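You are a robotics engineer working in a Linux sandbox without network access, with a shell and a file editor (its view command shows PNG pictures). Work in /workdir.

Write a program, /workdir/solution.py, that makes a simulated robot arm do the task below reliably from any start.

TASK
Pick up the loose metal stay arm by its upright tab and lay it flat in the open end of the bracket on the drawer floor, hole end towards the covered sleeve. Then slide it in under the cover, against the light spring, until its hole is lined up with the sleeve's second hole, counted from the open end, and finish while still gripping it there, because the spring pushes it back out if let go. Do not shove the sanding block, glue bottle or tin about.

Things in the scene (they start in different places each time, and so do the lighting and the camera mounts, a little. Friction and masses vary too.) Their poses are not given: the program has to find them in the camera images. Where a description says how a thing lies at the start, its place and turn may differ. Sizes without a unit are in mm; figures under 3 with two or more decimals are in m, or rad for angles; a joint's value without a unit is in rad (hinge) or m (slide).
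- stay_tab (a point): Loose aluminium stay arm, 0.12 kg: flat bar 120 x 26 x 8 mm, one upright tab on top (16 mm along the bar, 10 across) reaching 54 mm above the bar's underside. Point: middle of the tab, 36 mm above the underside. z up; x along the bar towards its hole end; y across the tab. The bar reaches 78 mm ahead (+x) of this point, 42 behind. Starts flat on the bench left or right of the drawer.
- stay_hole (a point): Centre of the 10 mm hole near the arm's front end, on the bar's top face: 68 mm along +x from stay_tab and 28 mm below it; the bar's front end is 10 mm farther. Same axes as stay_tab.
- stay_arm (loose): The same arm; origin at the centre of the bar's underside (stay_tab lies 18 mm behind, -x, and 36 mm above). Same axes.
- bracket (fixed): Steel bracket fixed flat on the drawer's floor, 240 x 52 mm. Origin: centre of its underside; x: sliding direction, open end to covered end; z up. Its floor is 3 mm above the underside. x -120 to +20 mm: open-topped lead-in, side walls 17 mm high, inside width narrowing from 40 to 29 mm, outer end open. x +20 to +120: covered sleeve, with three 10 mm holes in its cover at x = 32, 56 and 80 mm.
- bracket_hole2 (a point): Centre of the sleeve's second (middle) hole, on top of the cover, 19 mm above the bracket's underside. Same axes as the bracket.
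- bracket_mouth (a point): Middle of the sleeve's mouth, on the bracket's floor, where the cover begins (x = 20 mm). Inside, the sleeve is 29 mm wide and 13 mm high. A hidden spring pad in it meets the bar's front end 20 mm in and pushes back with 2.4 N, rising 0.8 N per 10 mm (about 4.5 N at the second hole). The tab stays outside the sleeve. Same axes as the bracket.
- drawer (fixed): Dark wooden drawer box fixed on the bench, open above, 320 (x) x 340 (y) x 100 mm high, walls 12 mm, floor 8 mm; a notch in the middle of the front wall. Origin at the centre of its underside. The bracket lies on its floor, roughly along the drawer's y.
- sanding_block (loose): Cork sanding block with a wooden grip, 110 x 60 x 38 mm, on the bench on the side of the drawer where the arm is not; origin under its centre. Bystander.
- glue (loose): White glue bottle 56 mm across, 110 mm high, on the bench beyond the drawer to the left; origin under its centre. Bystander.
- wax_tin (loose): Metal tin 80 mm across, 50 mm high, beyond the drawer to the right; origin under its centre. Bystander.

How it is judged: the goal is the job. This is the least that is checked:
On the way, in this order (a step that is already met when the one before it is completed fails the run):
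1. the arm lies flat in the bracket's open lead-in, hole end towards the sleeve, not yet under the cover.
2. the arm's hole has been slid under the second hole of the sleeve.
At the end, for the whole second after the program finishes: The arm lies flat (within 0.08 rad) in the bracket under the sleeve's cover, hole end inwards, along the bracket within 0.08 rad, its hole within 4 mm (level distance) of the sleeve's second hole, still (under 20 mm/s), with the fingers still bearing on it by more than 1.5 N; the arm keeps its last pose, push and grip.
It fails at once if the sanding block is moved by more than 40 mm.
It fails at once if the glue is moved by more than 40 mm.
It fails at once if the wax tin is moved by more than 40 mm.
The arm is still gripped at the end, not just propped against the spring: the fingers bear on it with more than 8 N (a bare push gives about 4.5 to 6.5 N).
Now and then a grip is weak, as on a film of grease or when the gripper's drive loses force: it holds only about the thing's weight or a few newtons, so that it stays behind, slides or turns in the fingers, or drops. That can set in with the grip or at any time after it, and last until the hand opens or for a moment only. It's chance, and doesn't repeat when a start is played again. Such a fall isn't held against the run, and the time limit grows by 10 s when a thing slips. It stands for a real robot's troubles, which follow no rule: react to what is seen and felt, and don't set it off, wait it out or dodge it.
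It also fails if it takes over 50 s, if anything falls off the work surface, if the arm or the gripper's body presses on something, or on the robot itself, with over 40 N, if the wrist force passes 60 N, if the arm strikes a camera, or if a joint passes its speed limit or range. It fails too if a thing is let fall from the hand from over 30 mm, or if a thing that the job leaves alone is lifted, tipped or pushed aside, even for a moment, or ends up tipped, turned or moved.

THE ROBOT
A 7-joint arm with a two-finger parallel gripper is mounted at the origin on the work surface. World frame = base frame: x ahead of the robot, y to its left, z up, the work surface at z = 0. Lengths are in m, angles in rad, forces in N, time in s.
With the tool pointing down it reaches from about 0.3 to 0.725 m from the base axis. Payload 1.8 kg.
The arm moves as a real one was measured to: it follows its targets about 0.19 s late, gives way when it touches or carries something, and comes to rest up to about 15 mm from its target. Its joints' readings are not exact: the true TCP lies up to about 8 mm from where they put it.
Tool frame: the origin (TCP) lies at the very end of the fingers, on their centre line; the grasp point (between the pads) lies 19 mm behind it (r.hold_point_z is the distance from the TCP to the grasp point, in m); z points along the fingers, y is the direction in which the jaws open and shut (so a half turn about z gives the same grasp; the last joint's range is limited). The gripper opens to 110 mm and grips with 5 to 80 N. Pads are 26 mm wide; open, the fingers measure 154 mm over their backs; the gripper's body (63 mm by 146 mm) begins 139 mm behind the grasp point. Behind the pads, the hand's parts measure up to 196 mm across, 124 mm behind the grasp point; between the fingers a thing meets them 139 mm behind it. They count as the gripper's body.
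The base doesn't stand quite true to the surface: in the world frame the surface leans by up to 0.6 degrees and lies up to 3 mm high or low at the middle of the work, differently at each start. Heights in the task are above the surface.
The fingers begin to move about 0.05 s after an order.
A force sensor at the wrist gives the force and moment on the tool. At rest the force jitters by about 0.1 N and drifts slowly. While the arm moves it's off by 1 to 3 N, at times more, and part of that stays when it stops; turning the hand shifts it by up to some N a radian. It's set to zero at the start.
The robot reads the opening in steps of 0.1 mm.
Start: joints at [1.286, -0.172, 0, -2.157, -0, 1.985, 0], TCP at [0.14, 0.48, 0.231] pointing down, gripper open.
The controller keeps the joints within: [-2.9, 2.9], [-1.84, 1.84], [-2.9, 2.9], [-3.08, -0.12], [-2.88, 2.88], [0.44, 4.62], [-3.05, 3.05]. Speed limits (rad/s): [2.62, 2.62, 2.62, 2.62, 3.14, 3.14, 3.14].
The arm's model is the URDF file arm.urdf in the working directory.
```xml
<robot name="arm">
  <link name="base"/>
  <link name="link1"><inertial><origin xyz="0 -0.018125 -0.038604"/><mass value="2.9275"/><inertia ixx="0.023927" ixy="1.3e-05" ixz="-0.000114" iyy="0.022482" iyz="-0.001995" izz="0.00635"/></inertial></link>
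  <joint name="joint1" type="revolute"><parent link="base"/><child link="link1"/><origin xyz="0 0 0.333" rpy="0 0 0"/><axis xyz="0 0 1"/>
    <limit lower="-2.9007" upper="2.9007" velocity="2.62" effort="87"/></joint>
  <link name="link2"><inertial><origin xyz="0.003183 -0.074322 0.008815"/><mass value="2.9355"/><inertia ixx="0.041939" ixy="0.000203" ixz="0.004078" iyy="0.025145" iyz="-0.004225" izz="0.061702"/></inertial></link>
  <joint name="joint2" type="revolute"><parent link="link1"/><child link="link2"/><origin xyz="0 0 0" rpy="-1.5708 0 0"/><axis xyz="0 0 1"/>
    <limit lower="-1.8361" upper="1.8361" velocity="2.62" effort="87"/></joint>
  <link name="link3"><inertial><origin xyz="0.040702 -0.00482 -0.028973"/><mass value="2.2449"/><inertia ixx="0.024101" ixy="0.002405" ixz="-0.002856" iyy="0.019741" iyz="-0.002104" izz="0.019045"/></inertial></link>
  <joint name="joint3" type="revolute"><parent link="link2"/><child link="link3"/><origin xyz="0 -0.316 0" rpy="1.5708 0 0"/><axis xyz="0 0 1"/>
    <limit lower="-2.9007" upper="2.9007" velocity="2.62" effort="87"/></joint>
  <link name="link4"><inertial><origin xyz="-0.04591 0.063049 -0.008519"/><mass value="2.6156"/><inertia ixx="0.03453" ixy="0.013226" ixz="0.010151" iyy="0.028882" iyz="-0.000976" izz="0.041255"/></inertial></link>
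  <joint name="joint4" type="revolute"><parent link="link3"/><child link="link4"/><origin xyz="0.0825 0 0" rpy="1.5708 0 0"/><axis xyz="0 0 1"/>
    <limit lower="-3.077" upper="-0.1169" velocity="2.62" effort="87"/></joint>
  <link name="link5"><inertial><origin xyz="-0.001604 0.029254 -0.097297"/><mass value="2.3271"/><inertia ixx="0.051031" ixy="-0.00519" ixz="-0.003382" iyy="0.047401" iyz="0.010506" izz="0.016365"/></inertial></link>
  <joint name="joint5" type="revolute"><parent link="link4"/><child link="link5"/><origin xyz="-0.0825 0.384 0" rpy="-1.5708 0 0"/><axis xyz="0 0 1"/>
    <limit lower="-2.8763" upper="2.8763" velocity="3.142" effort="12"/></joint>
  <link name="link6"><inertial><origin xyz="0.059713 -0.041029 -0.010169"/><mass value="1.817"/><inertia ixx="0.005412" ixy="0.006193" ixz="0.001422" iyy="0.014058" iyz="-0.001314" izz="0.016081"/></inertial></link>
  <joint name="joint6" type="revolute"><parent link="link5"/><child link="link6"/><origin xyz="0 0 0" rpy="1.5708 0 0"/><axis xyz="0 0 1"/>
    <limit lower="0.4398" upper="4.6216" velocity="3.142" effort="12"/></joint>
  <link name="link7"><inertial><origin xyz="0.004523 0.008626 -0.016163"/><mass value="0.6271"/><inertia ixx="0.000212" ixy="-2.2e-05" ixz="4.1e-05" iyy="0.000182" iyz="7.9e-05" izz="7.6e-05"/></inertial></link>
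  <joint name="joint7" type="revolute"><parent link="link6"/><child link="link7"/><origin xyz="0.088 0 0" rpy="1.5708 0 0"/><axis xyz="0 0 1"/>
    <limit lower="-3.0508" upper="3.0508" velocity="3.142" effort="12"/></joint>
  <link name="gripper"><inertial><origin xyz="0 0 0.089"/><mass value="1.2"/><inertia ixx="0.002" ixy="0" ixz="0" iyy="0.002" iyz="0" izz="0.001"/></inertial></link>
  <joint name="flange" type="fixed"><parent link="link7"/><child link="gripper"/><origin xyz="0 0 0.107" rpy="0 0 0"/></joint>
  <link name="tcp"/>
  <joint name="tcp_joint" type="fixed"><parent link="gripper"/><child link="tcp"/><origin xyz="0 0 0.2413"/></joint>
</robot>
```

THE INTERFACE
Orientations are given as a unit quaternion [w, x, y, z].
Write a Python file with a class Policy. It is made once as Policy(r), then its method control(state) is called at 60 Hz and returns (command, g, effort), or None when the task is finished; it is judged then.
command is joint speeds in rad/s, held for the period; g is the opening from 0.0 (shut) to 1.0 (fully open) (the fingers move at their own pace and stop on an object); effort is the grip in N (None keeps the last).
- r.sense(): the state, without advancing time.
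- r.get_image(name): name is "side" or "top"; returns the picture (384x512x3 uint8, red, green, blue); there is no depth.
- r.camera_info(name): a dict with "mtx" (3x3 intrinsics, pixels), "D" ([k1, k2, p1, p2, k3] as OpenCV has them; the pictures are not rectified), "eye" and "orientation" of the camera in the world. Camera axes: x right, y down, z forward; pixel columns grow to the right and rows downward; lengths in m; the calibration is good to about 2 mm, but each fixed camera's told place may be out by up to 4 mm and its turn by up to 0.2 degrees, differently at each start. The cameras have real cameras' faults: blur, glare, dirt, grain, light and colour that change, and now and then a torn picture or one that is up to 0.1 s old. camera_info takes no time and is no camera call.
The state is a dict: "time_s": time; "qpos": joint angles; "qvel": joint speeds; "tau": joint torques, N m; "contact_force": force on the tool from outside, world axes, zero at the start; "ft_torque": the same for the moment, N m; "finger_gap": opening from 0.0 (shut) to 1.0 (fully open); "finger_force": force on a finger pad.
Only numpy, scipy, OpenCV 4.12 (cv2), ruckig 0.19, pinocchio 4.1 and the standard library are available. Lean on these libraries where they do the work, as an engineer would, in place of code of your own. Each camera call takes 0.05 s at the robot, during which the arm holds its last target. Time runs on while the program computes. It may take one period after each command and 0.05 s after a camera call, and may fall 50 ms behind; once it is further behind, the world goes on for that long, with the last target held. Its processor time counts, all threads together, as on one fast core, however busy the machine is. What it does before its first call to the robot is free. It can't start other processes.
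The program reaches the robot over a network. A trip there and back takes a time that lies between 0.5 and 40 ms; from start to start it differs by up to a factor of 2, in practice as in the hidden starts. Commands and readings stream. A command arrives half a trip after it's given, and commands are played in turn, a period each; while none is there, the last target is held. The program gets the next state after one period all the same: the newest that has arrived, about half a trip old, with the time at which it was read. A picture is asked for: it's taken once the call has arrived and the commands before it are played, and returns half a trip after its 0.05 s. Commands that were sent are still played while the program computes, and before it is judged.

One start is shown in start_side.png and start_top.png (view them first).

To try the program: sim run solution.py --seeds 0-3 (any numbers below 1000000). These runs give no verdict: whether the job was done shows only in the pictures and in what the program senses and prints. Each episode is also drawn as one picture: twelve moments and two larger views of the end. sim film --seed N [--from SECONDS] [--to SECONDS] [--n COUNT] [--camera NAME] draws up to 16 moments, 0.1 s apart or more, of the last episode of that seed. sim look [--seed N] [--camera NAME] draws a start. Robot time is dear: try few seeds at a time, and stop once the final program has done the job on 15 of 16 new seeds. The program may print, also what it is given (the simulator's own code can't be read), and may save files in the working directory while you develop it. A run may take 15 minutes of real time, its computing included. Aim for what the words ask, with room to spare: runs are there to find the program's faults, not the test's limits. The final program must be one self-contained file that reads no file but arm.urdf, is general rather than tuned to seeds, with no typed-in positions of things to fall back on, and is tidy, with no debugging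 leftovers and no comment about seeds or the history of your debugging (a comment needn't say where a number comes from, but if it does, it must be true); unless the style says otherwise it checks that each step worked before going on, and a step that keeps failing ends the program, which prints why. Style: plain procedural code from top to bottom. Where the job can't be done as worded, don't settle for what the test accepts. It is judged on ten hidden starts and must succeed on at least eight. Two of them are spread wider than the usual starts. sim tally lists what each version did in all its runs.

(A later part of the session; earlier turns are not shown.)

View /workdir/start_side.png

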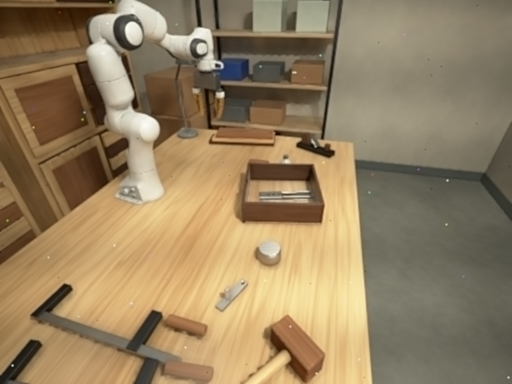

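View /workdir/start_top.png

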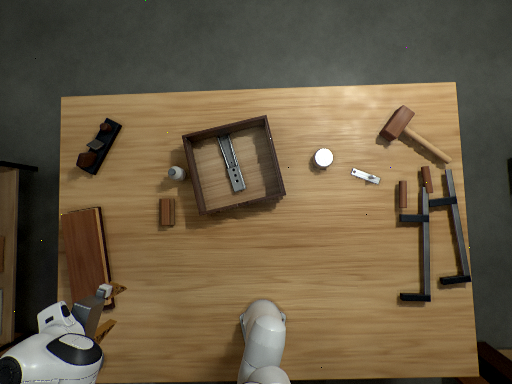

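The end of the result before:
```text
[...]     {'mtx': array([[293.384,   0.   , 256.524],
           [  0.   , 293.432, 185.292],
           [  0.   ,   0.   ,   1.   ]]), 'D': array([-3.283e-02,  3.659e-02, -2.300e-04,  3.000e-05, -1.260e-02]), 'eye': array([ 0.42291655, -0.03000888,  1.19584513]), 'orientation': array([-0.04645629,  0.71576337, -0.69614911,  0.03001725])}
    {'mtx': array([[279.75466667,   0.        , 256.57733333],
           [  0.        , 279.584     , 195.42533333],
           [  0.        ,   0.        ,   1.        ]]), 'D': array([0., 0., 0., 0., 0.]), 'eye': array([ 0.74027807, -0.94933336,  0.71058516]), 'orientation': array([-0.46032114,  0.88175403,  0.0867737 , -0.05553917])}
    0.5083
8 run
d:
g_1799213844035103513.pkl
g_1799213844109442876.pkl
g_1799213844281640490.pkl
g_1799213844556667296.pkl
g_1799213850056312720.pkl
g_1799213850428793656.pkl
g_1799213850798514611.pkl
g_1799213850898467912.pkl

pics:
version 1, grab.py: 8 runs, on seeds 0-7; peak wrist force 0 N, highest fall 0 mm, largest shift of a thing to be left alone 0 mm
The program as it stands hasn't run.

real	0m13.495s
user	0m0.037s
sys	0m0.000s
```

```bash
cd /workdir; ls pics; cat > mont.py <<'E'
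import pickle,glob,cv2,numpy as np,sys
fs=sorted(glob.glob('d/g_*.pkl'))[int(sys.argv[1]):int(sys.argv[2])]
T=[];S=[]
for f in fs:
    D=pickle.load(open(f,'rb'))
    t=np.median(D['top'],0).astype(np.uint8)[60:290,60:450,::-1]
    T.append(cv2.resize(t,None,fx=2,fy=2,interpolation=cv2.INTER_CUBIC))
    S.append(np.median(D['side'],0).astype(np.uint8)[:,:,::-1])
cv2.imwrite('z1.png',np.vstack([np.hstack(T[i:i+2]) for i in range(0,len(T),2)]))
cv2.imwrite('z2.png',np.vstack([np.hstack(S[i:i+4]) for i in range(0,len(T),4)]))
E
python3 mont.py 0 8
```

View /workdir/z1.png

View /workdir/z2.png

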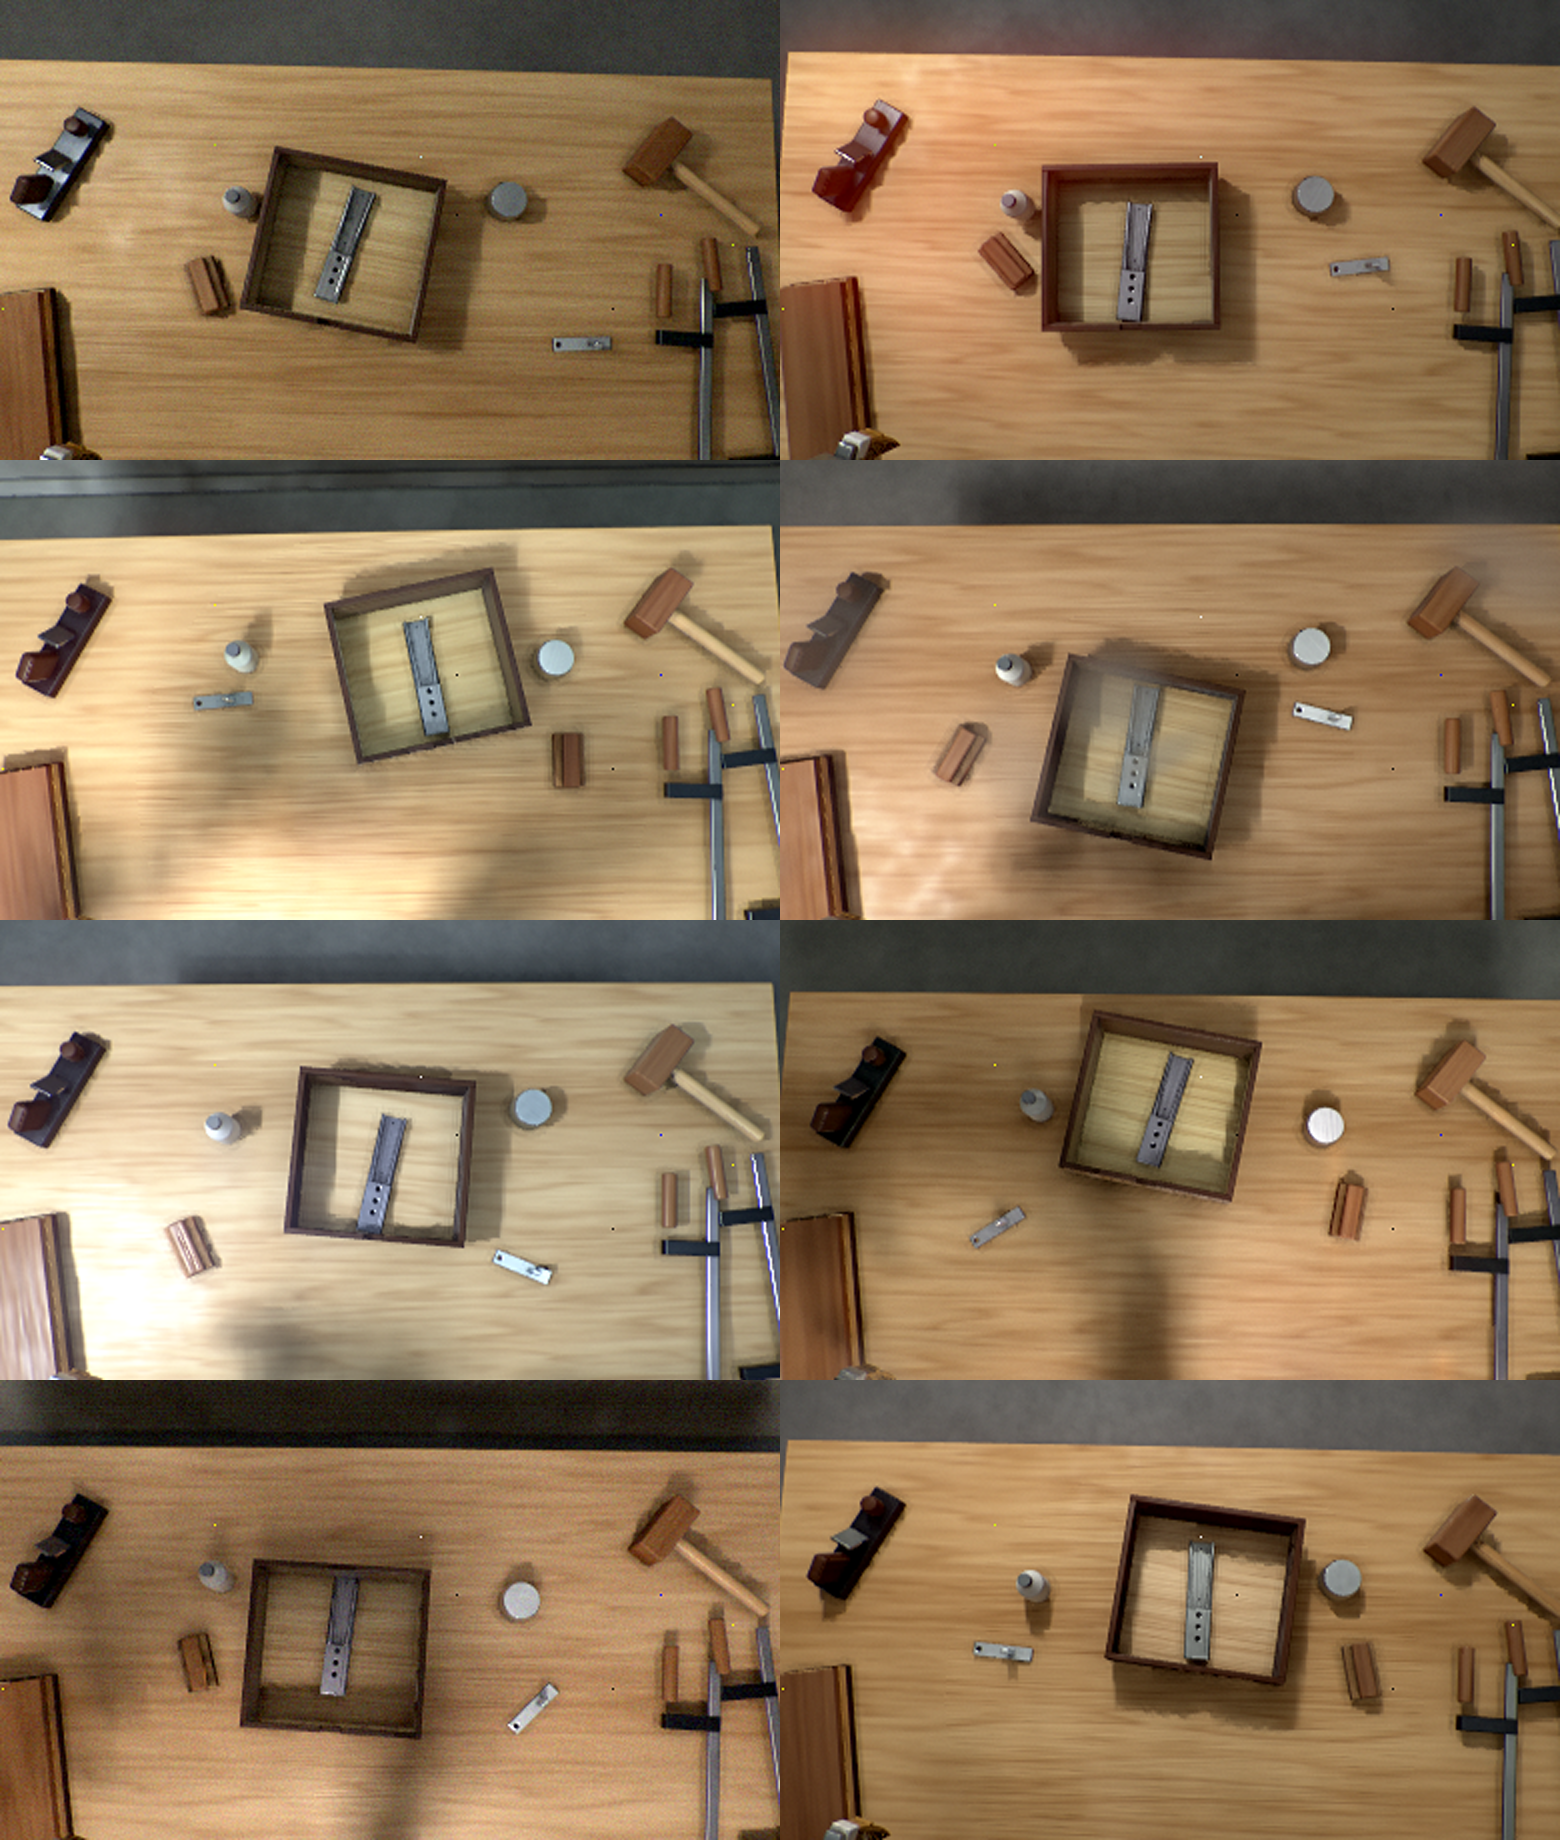

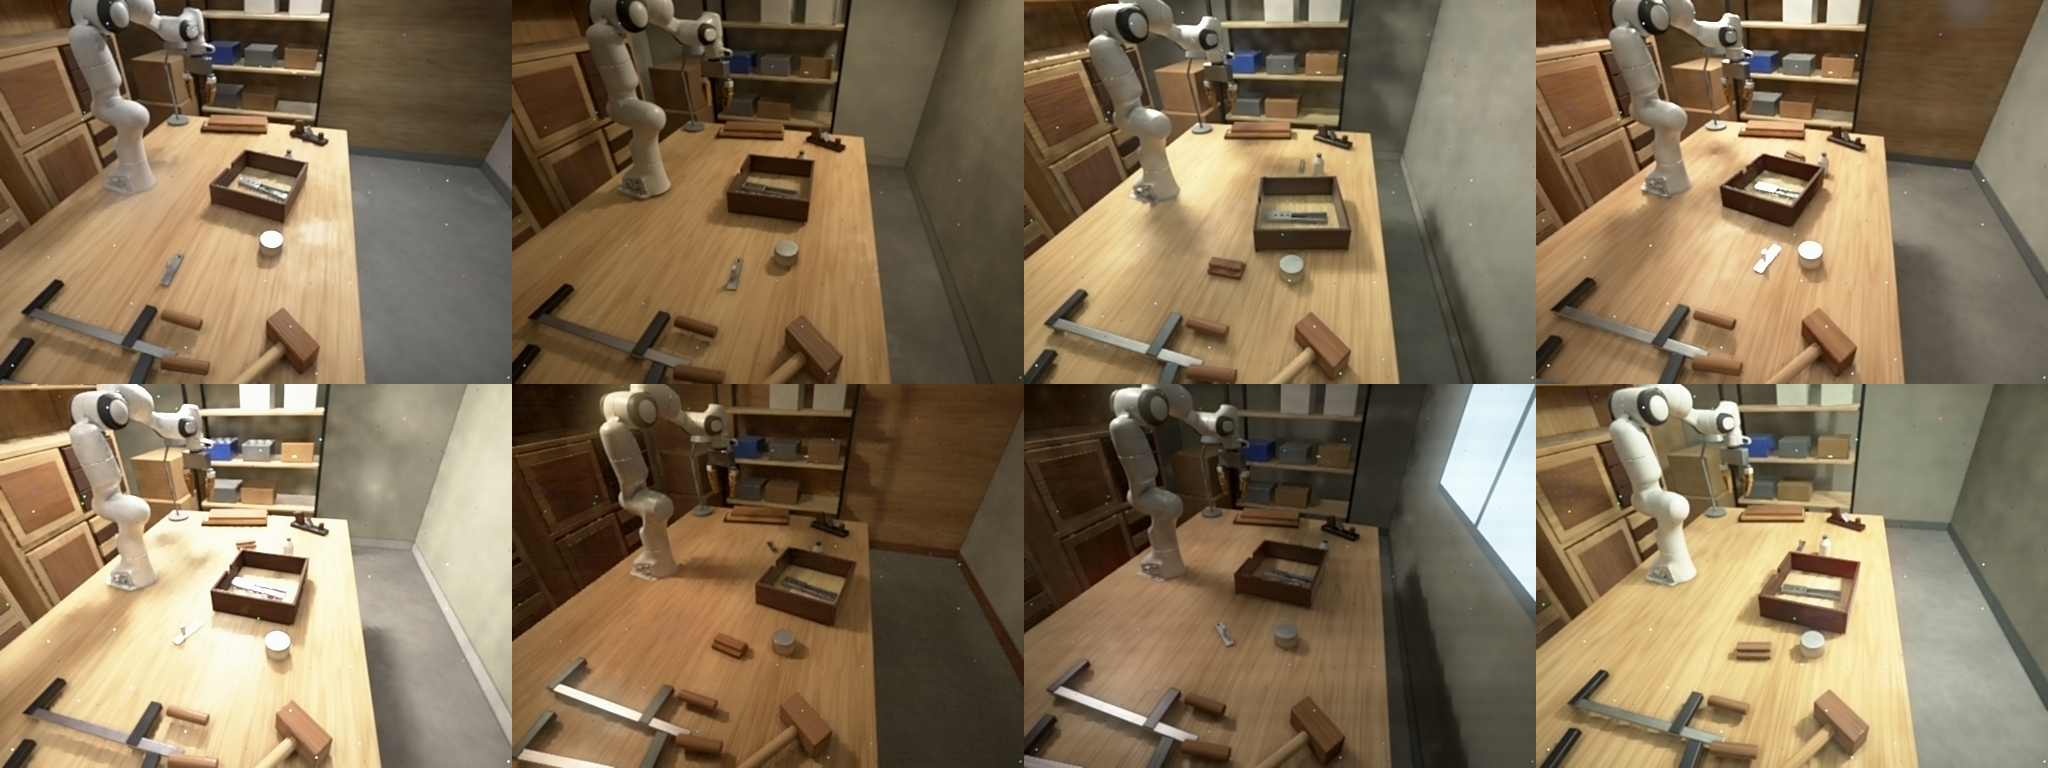

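```bash
cd /workdir; cat > rect.py <<'E'
import pickle,glob,cv2,numpy as np,sys
from scipy.spatial.transform import Rotation as Ro
def project(info,P):
    R=Ro.from_quat(info['orientation'],scalar_first=True).as_matrix()
    c=(P-info['eye'])@R; x=c[...,0]/c[...,2]; y=c[...,1]/c[...,2]
    k1,k2,p1,p2,k3=info['D']; r=x*x+y*y; s=1+r*(k1+r*(k2+r*k3))
    K=info['mtx']
    return (K[0,0]*(x*s+2*p1*x*y+p2*(r+2*x*x))+K[0,2]).astype('f4'),(K[1,1]*(y*s+p1*(r+2*y*y)+2*p2*x*y)+K[1,2]).astype('f4')
def rect(img,info,z,x0,x1,y0,y1,s):
    X,Y=np.meshgrid(np.arange(x1,x0,-s),np.arange(y1,y0,-s),indexing='ij')
    return cv2.remap(img,*project(info,np.dstack([X,Y,X*0+z])),cv2.INTER_CUBIC)
if __name__=='__main__':
  T=[]
  for f in sorted(glob.glob('d/g_*.pkl'))[:8]:
    D=pickle.load(open(f,'rb'))
    t=rect(np.mean(D['top'],0).astype('f4'),D['top_info'],.02,.28,.8,-.65,.55,.0015)
    l=np.log(t.clip(0)+8); c=(l[...,2]-l[...,0]*.5-l[...,1]*.5)
    T.append(np.hstack([t[...,::-1],np.dstack([c*250+220]*3)]))
  cv2.imwrite('z1.png',np.vstack(T[:4]).clip(0,255));cv2.imwrite('z2.png',np.vstack(T[4:]).clip(0,255))
E
python3 rect.py; time sim look --seed 20 --camera top; ls pics
```

View /workdir/z1.png

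View /workdir/z2.png

```text
picture: /workdir/pics/look_1.png
look_1.png
[ WARN:0@0.599] global loadsave.cpp:1063 imwrite_ Unsupported depth image for selected encoder is fallbacked to CV_8U.

real	0m1.748s
user	0m0.030s
sys	0m0.008s
```

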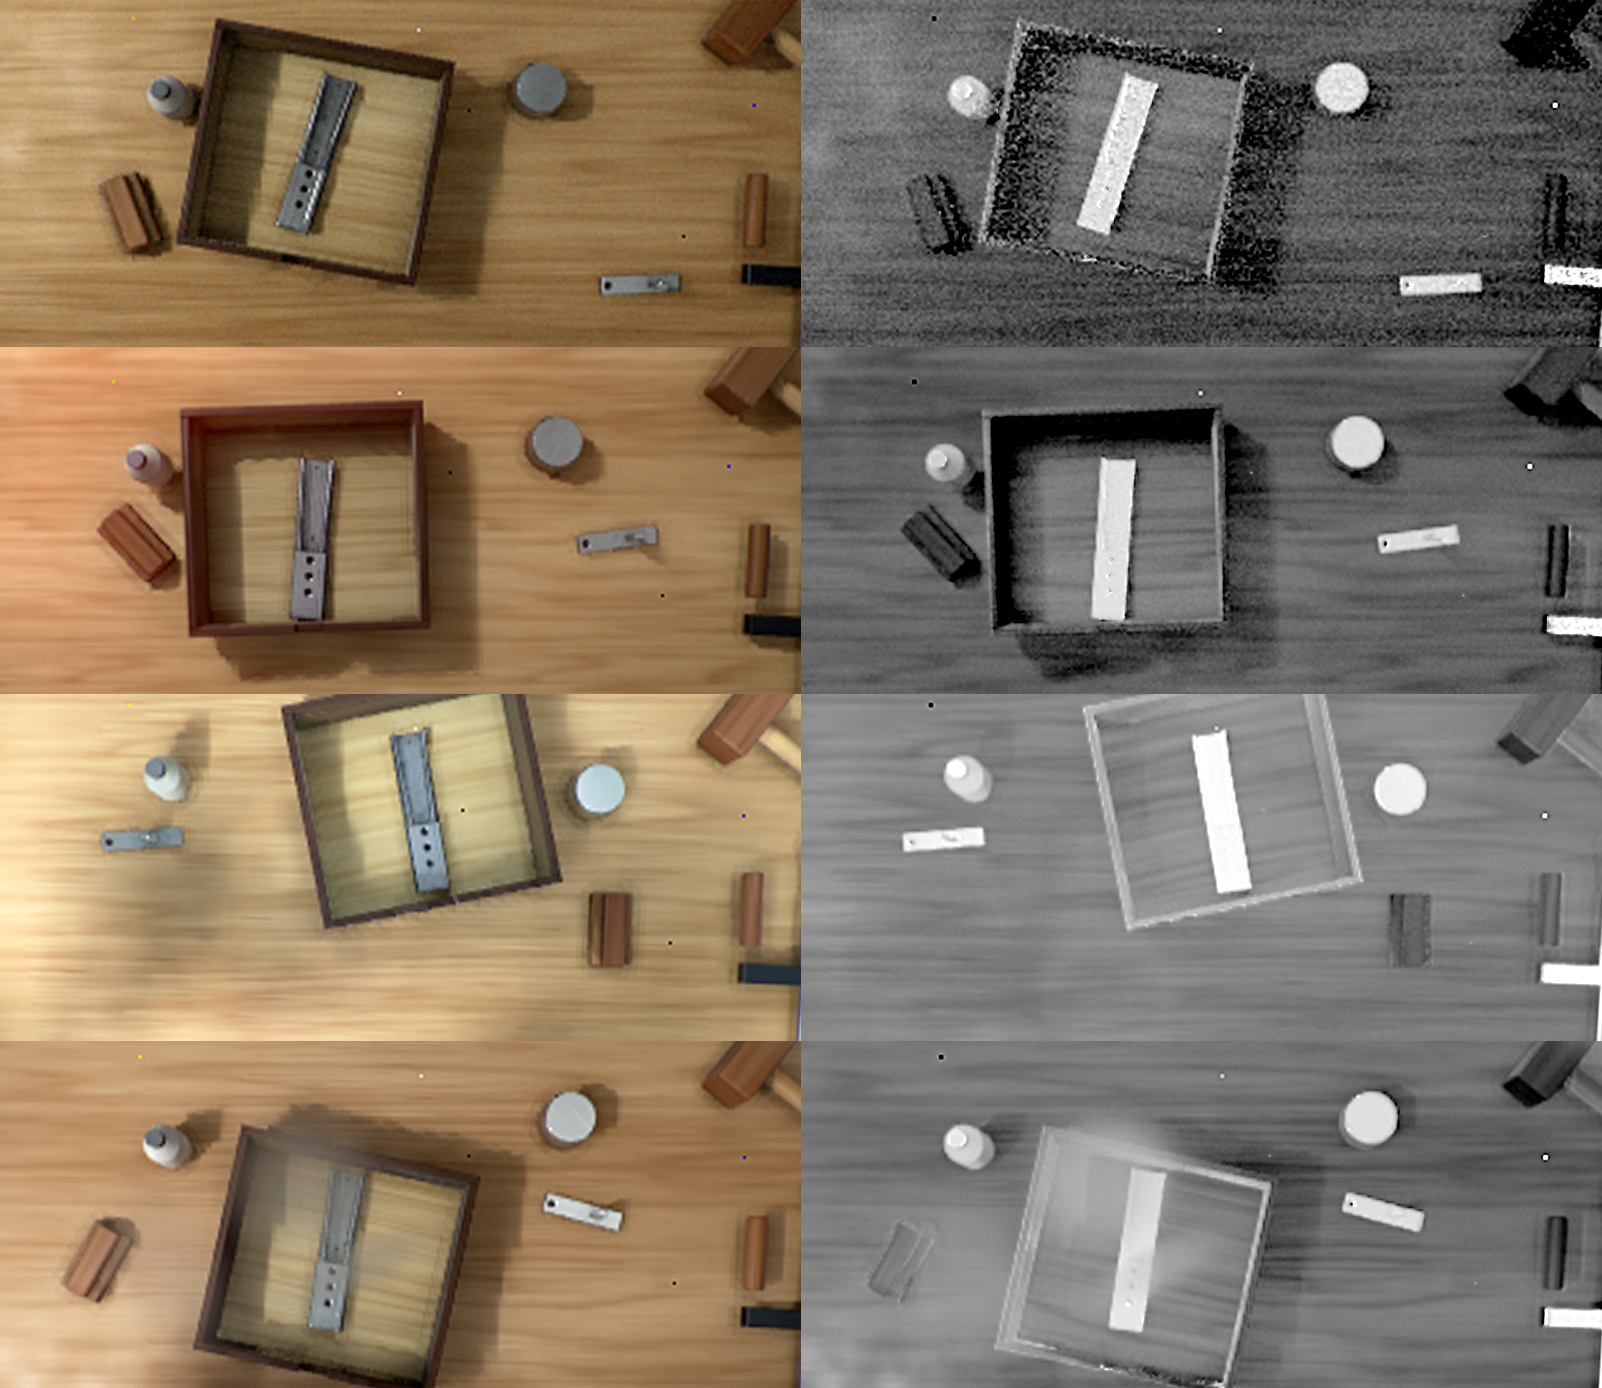

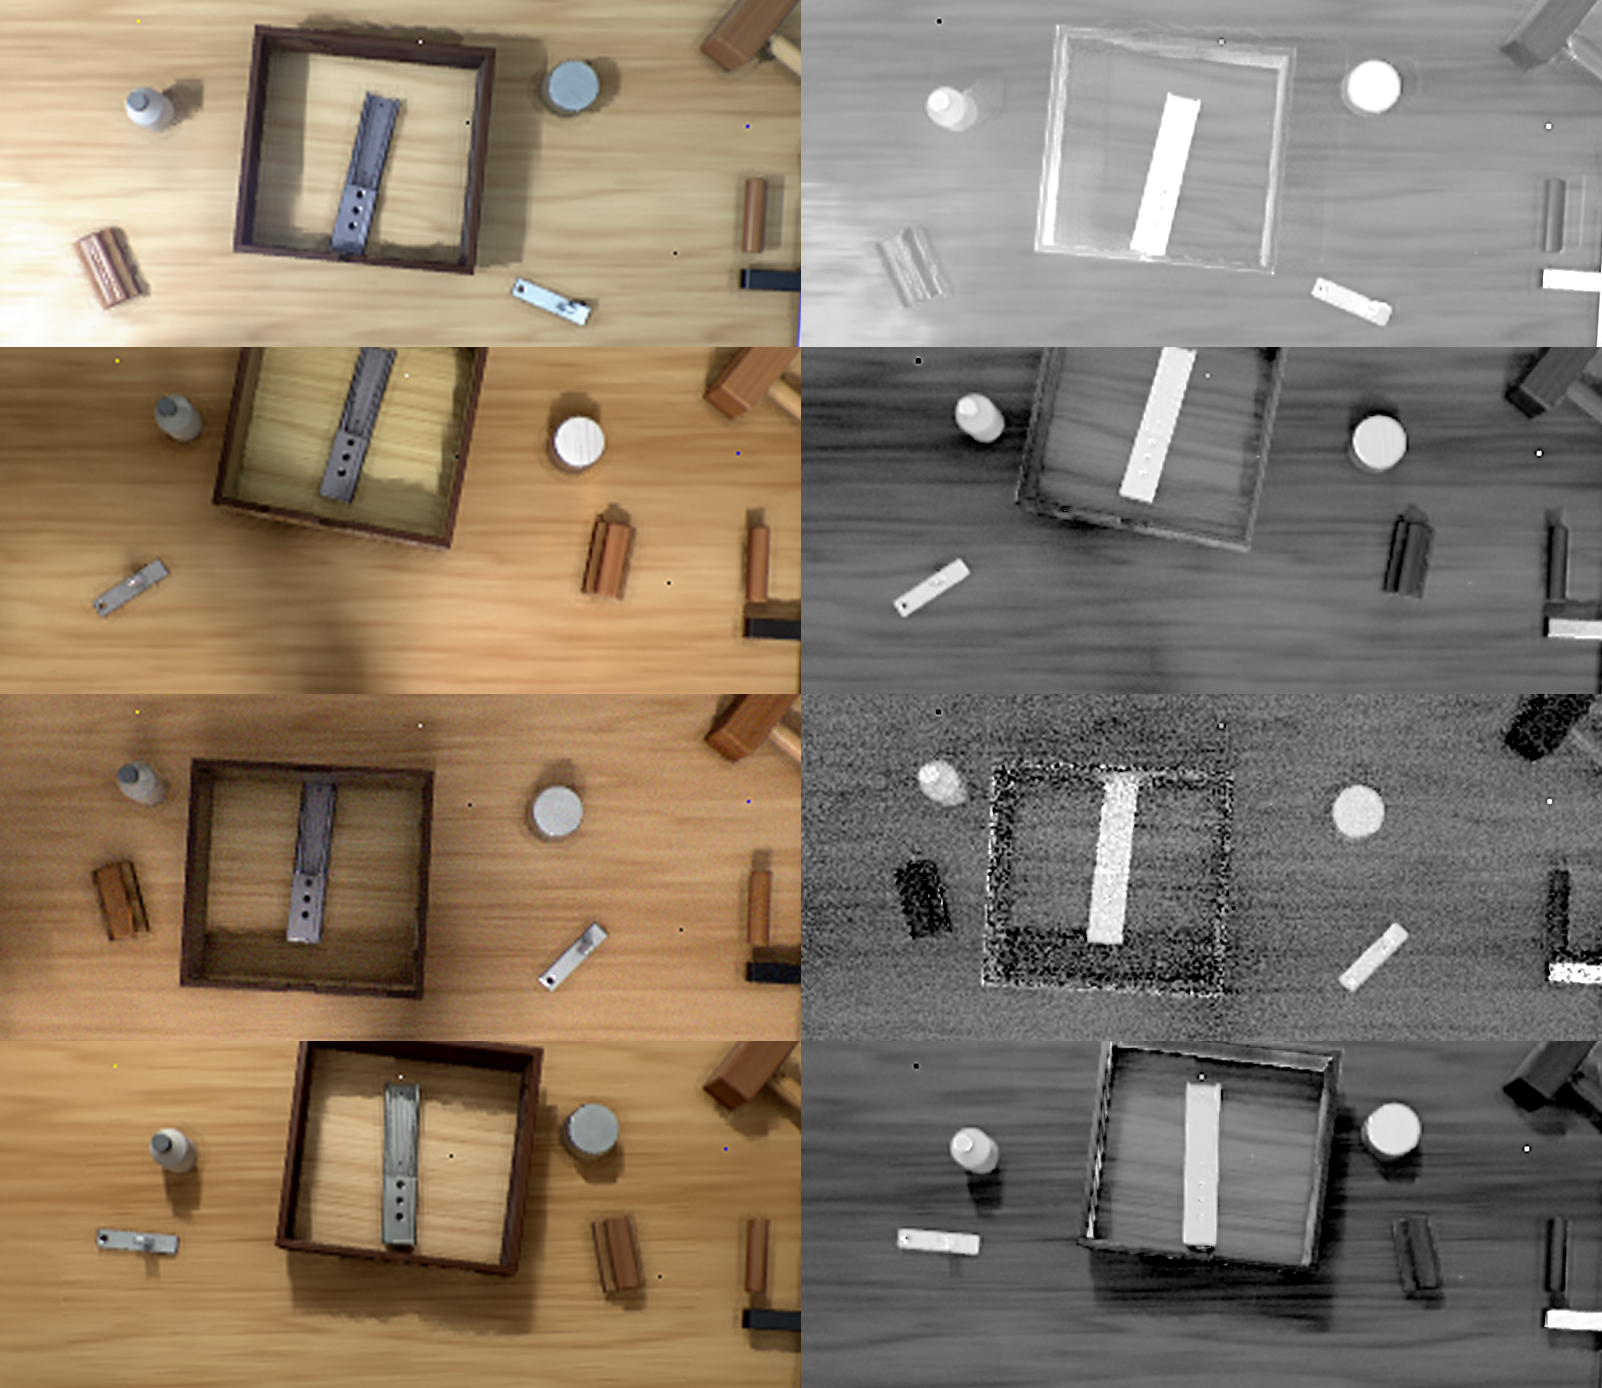

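```bash
cd /workdir; cat > vis.py <<'E'
import cv2
import numpy as np
from scipy.optimize import least_squares
from scipy.spatial.transform import Rotation

DRAWER_FLOOR = 0.008

def turn(axis, angle):
    return Rotation.from_euler(axis, angle).as_matrix()

def project(cam, points):
    """Pixels of world points."""
    c = (points - cam["eye"]) @ Rotation.from_quat(cam["orientation"], scalar_first=True).as_matrix()
    x, y = c[..., 0] / c[..., 2], c[..., 1] / c[..., 2]
    k1, k2, p1, p2, k3 = cam["D"]
    r2 = x * x + y * y
    s = 1 + r2 * (k1 + r2 * (k2 + r2 * k3))
    xd = x * s + 2 * p1 * x * y + p2 * (r2 + 2 * x * x)
    yd = y * s + p1 * (r2 + 2 * y * y) + 2 * p2 * x * y
    return np.stack([xd, yd], -1) * np.diag(cam["mtx"])[:2] + cam["mtx"][:2, 2]

def sample(image, cam, points):
    return cv2.remap(image, project(cam, points).astype(np.float32), None, cv2.INTER_LINEAR, borderMode=cv2.BORDER_REPLICATE)

def greyness(image):
    """High on bare metal, low on wood, whether lit or in shadow."""
    log = np.log(image + 10)
    return log[..., 2] - 0.5 * (log[..., 0] + log[..., 1])

def candidates(image, cam, length, width, z, count):
    cell = 0.004
    X, Y = np.meshgrid(np.arange(0.12, 0.96, cell), np.arange(-0.76, 0.76, cell), indexing="ij")
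    flat = sample(greyness(cv2.GaussianBlur(image, (0, 0), 0.6)), cam, np.dstack([X, Y, np.full_like(X, z)]))
    half = int((length / 2 + 0.02) / cell)
    u, v = np.mgrid[-half:half + 1, -half:half + 1] * cell
    best, best_yaw = np.full(flat.shape, -1.0), np.zeros(flat.shape)
    for yaw in np.arange(0, np.pi, np.pi / 36 * 1.0):
        along, across = u * np.cos(yaw) + v * np.sin(yaw), v * np.cos(yaw) - u * np.sin(yaw)
        outside = np.maximum(abs(along) - length / 2, abs(across) - width / 2)
        window = (outside < 0.016).astype(np.float32)
        shape = np.clip(0.5 - outside / cell, 0, 1).astype(np.float32)
        shape = (shape - shape.sum() / window.sum()) * window
        spread = cv2.filter2D(flat * flat, -1, window) - cv2.filter2D(flat, -1, window) ** 2 / window.sum()
        score = cv2.filter2D(flat, -1, shape) / np.sqrt((spread + 1e-4 * window.sum()) * (shape ** 2).sum())
        best_yaw[score > best] = yaw
        best = np.maximum(best, score)
    found = []
    for _ in range(count):
        i = np.unravel_index(best.argmax(), best.shape)
        found.append((np.array([X[i], Y[i], best_yaw[i]]), best[i]))
        best[np.hypot(X - X[i], Y - Y[i]) < 0.05] = -1
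    return found
E
cat > t1.py <<'E'
from vis import *
import pickle,glob,time
np.set_printoptions(precision=3,suppress=True)
for f in sorted(glob.glob('d/g_*.pkl')):
    D=pickle.load(open(f,'rb')); im=np.mean(D['top'],0).astype('f4')
    t=time.process_time()
    print(candidates(im,D['top_info'],.12,.026,.005,3)); print('  ',candidates(im,D['top_info'],.24,.052,.02,2),time.process_time()-t)
import pinocchio as pin
m=pin.buildModelFromUrdf('arm.urdf');d=m.createData();pin.framesForwardKinematics(m,d,D['st']['qpos']);print(d.oMf[m.getFrameId('tcp')])
E
python3 t1.py | sed 's/np.float64//g;s/array//g'; for s in $(seq 21 59); do sim look --seed $s --camera top >/dev/null; done; ls pics | wc -l; python3 -c "
import cv2;print(cv2.imread('pics/look_1.png').shape)"
```

```text
[(([ 0.372, -0.412,  1.658]), (0.9288522005081177)), (([ 0.448, -0.76 ,  1.571]), (0.831283688545227)), (([ 0.12 , -0.664,  0.   ]), (0.8233156204223633))]
   [(([0.572, 0.076, 2.793]), (0.9206855297088623)), (([0.524, 0.092, 2.793]), (0.6977836489677429))] 0.98781458
[(([ 0.512, -0.38 ,  1.658]), (0.9498680233955383)), (([ 0.444, -0.76 ,  1.571]), (0.8112773895263672)), (([ 0.38 , -0.636,  1.484]), (0.805766761302948))]
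   [(([0.512, 0.084, 3.054]), (0.9496099948883057)), (([0.18 , 0.756, 0.   ]), (0.7019771337509155))] 0.944821836
[(([0.584, 0.34 , 1.658]), (0.9700098633766174)), (([0.956, 0.632, 1.571]), (0.8571539521217346)), (([0.956, 0.056, 1.571]), (0.8451060652732849))]
   [(([ 0.624, -0.08 ,  0.175]), (0.9765864014625549)), (([ 0.572, -0.088,  0.175]), (0.6986498832702637))] 0.9896016309999998
[(([ 0.544, -0.328,  1.309]), (0.9438192844390869)), (([ 0.384, -0.632,  1.571]), (0.7933998703956604)), (([ 0.444, -0.76 ,  1.571]), (0.7910652160644531))]
   [(([0.484, 0.048, 2.967]), (0.8966829180717468)), (([0.536, 0.04 , 2.967]), (0.6546500325202942))] 0.9977088169999995
[(([ 0.348, -0.276,  1.134]), (0.9226668477058411)), (([ 0.956, -0.52 ,  1.571]), (0.8406328558921814)), (([ 0.956, -0.608,  1.571]), (0.8391249179840088))]
   [(([0.536, 0.004, 2.88 ]), (0.9418713450431824)), (([ 0.956, -0.732,  1.571]), (0.7250351309776306))] 0.967815764
[(([0.44 , 0.36 , 2.182]), (0.9452741742134094)), (([ 0.956, -0.576,  1.571]), (0.8438117504119873)), (([0.956, 0.156, 1.571]), (0.8405210971832275))]
   [(([0.684, 0.016, 2.88 ]), (0.9420562982559204)), (([ 0.956, -0.744,  1.571]), (0.7333952188491821))] 0.9162516040000002
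[(([ 0.404, -0.312,  2.356]), (0.9425073862075806)), (([ 0.128, -0.672,  0.   ]), (0.823344349861145)), (([ 0.22 , -0.676,  0.   ]), (0.8126888275146484))]
   [(([0.548, 0.084, 3.054]), (0.9109204411506653)), (([0.6  , 0.08 , 3.054]), (0.6797213554382324))] 0.8753507329999994
[(([0.5  , 0.348, 1.484]), (0.9606819748878479)), (([ 0.444, -0.76 ,  1.571]), (0.8270300030708313)), (([ 0.38 , -0.636,  1.484]), (0.8248423337936401))]
   [(([ 0.616, -0.048,  0.   ]), (0.9018305540084839)), (([ 0.32 , -0.44 ,  1.658]), (0.6891268491744995))] 0.921861089000001
  R =
    0.281239     0.959638  0.000511371
    0.959636     -0.28124   0.00191936
   0.0019857 -4.90678e-05    -0.999998
  p = 0.140782 0.480403 0.231952

40
(384, 512, 3)
```

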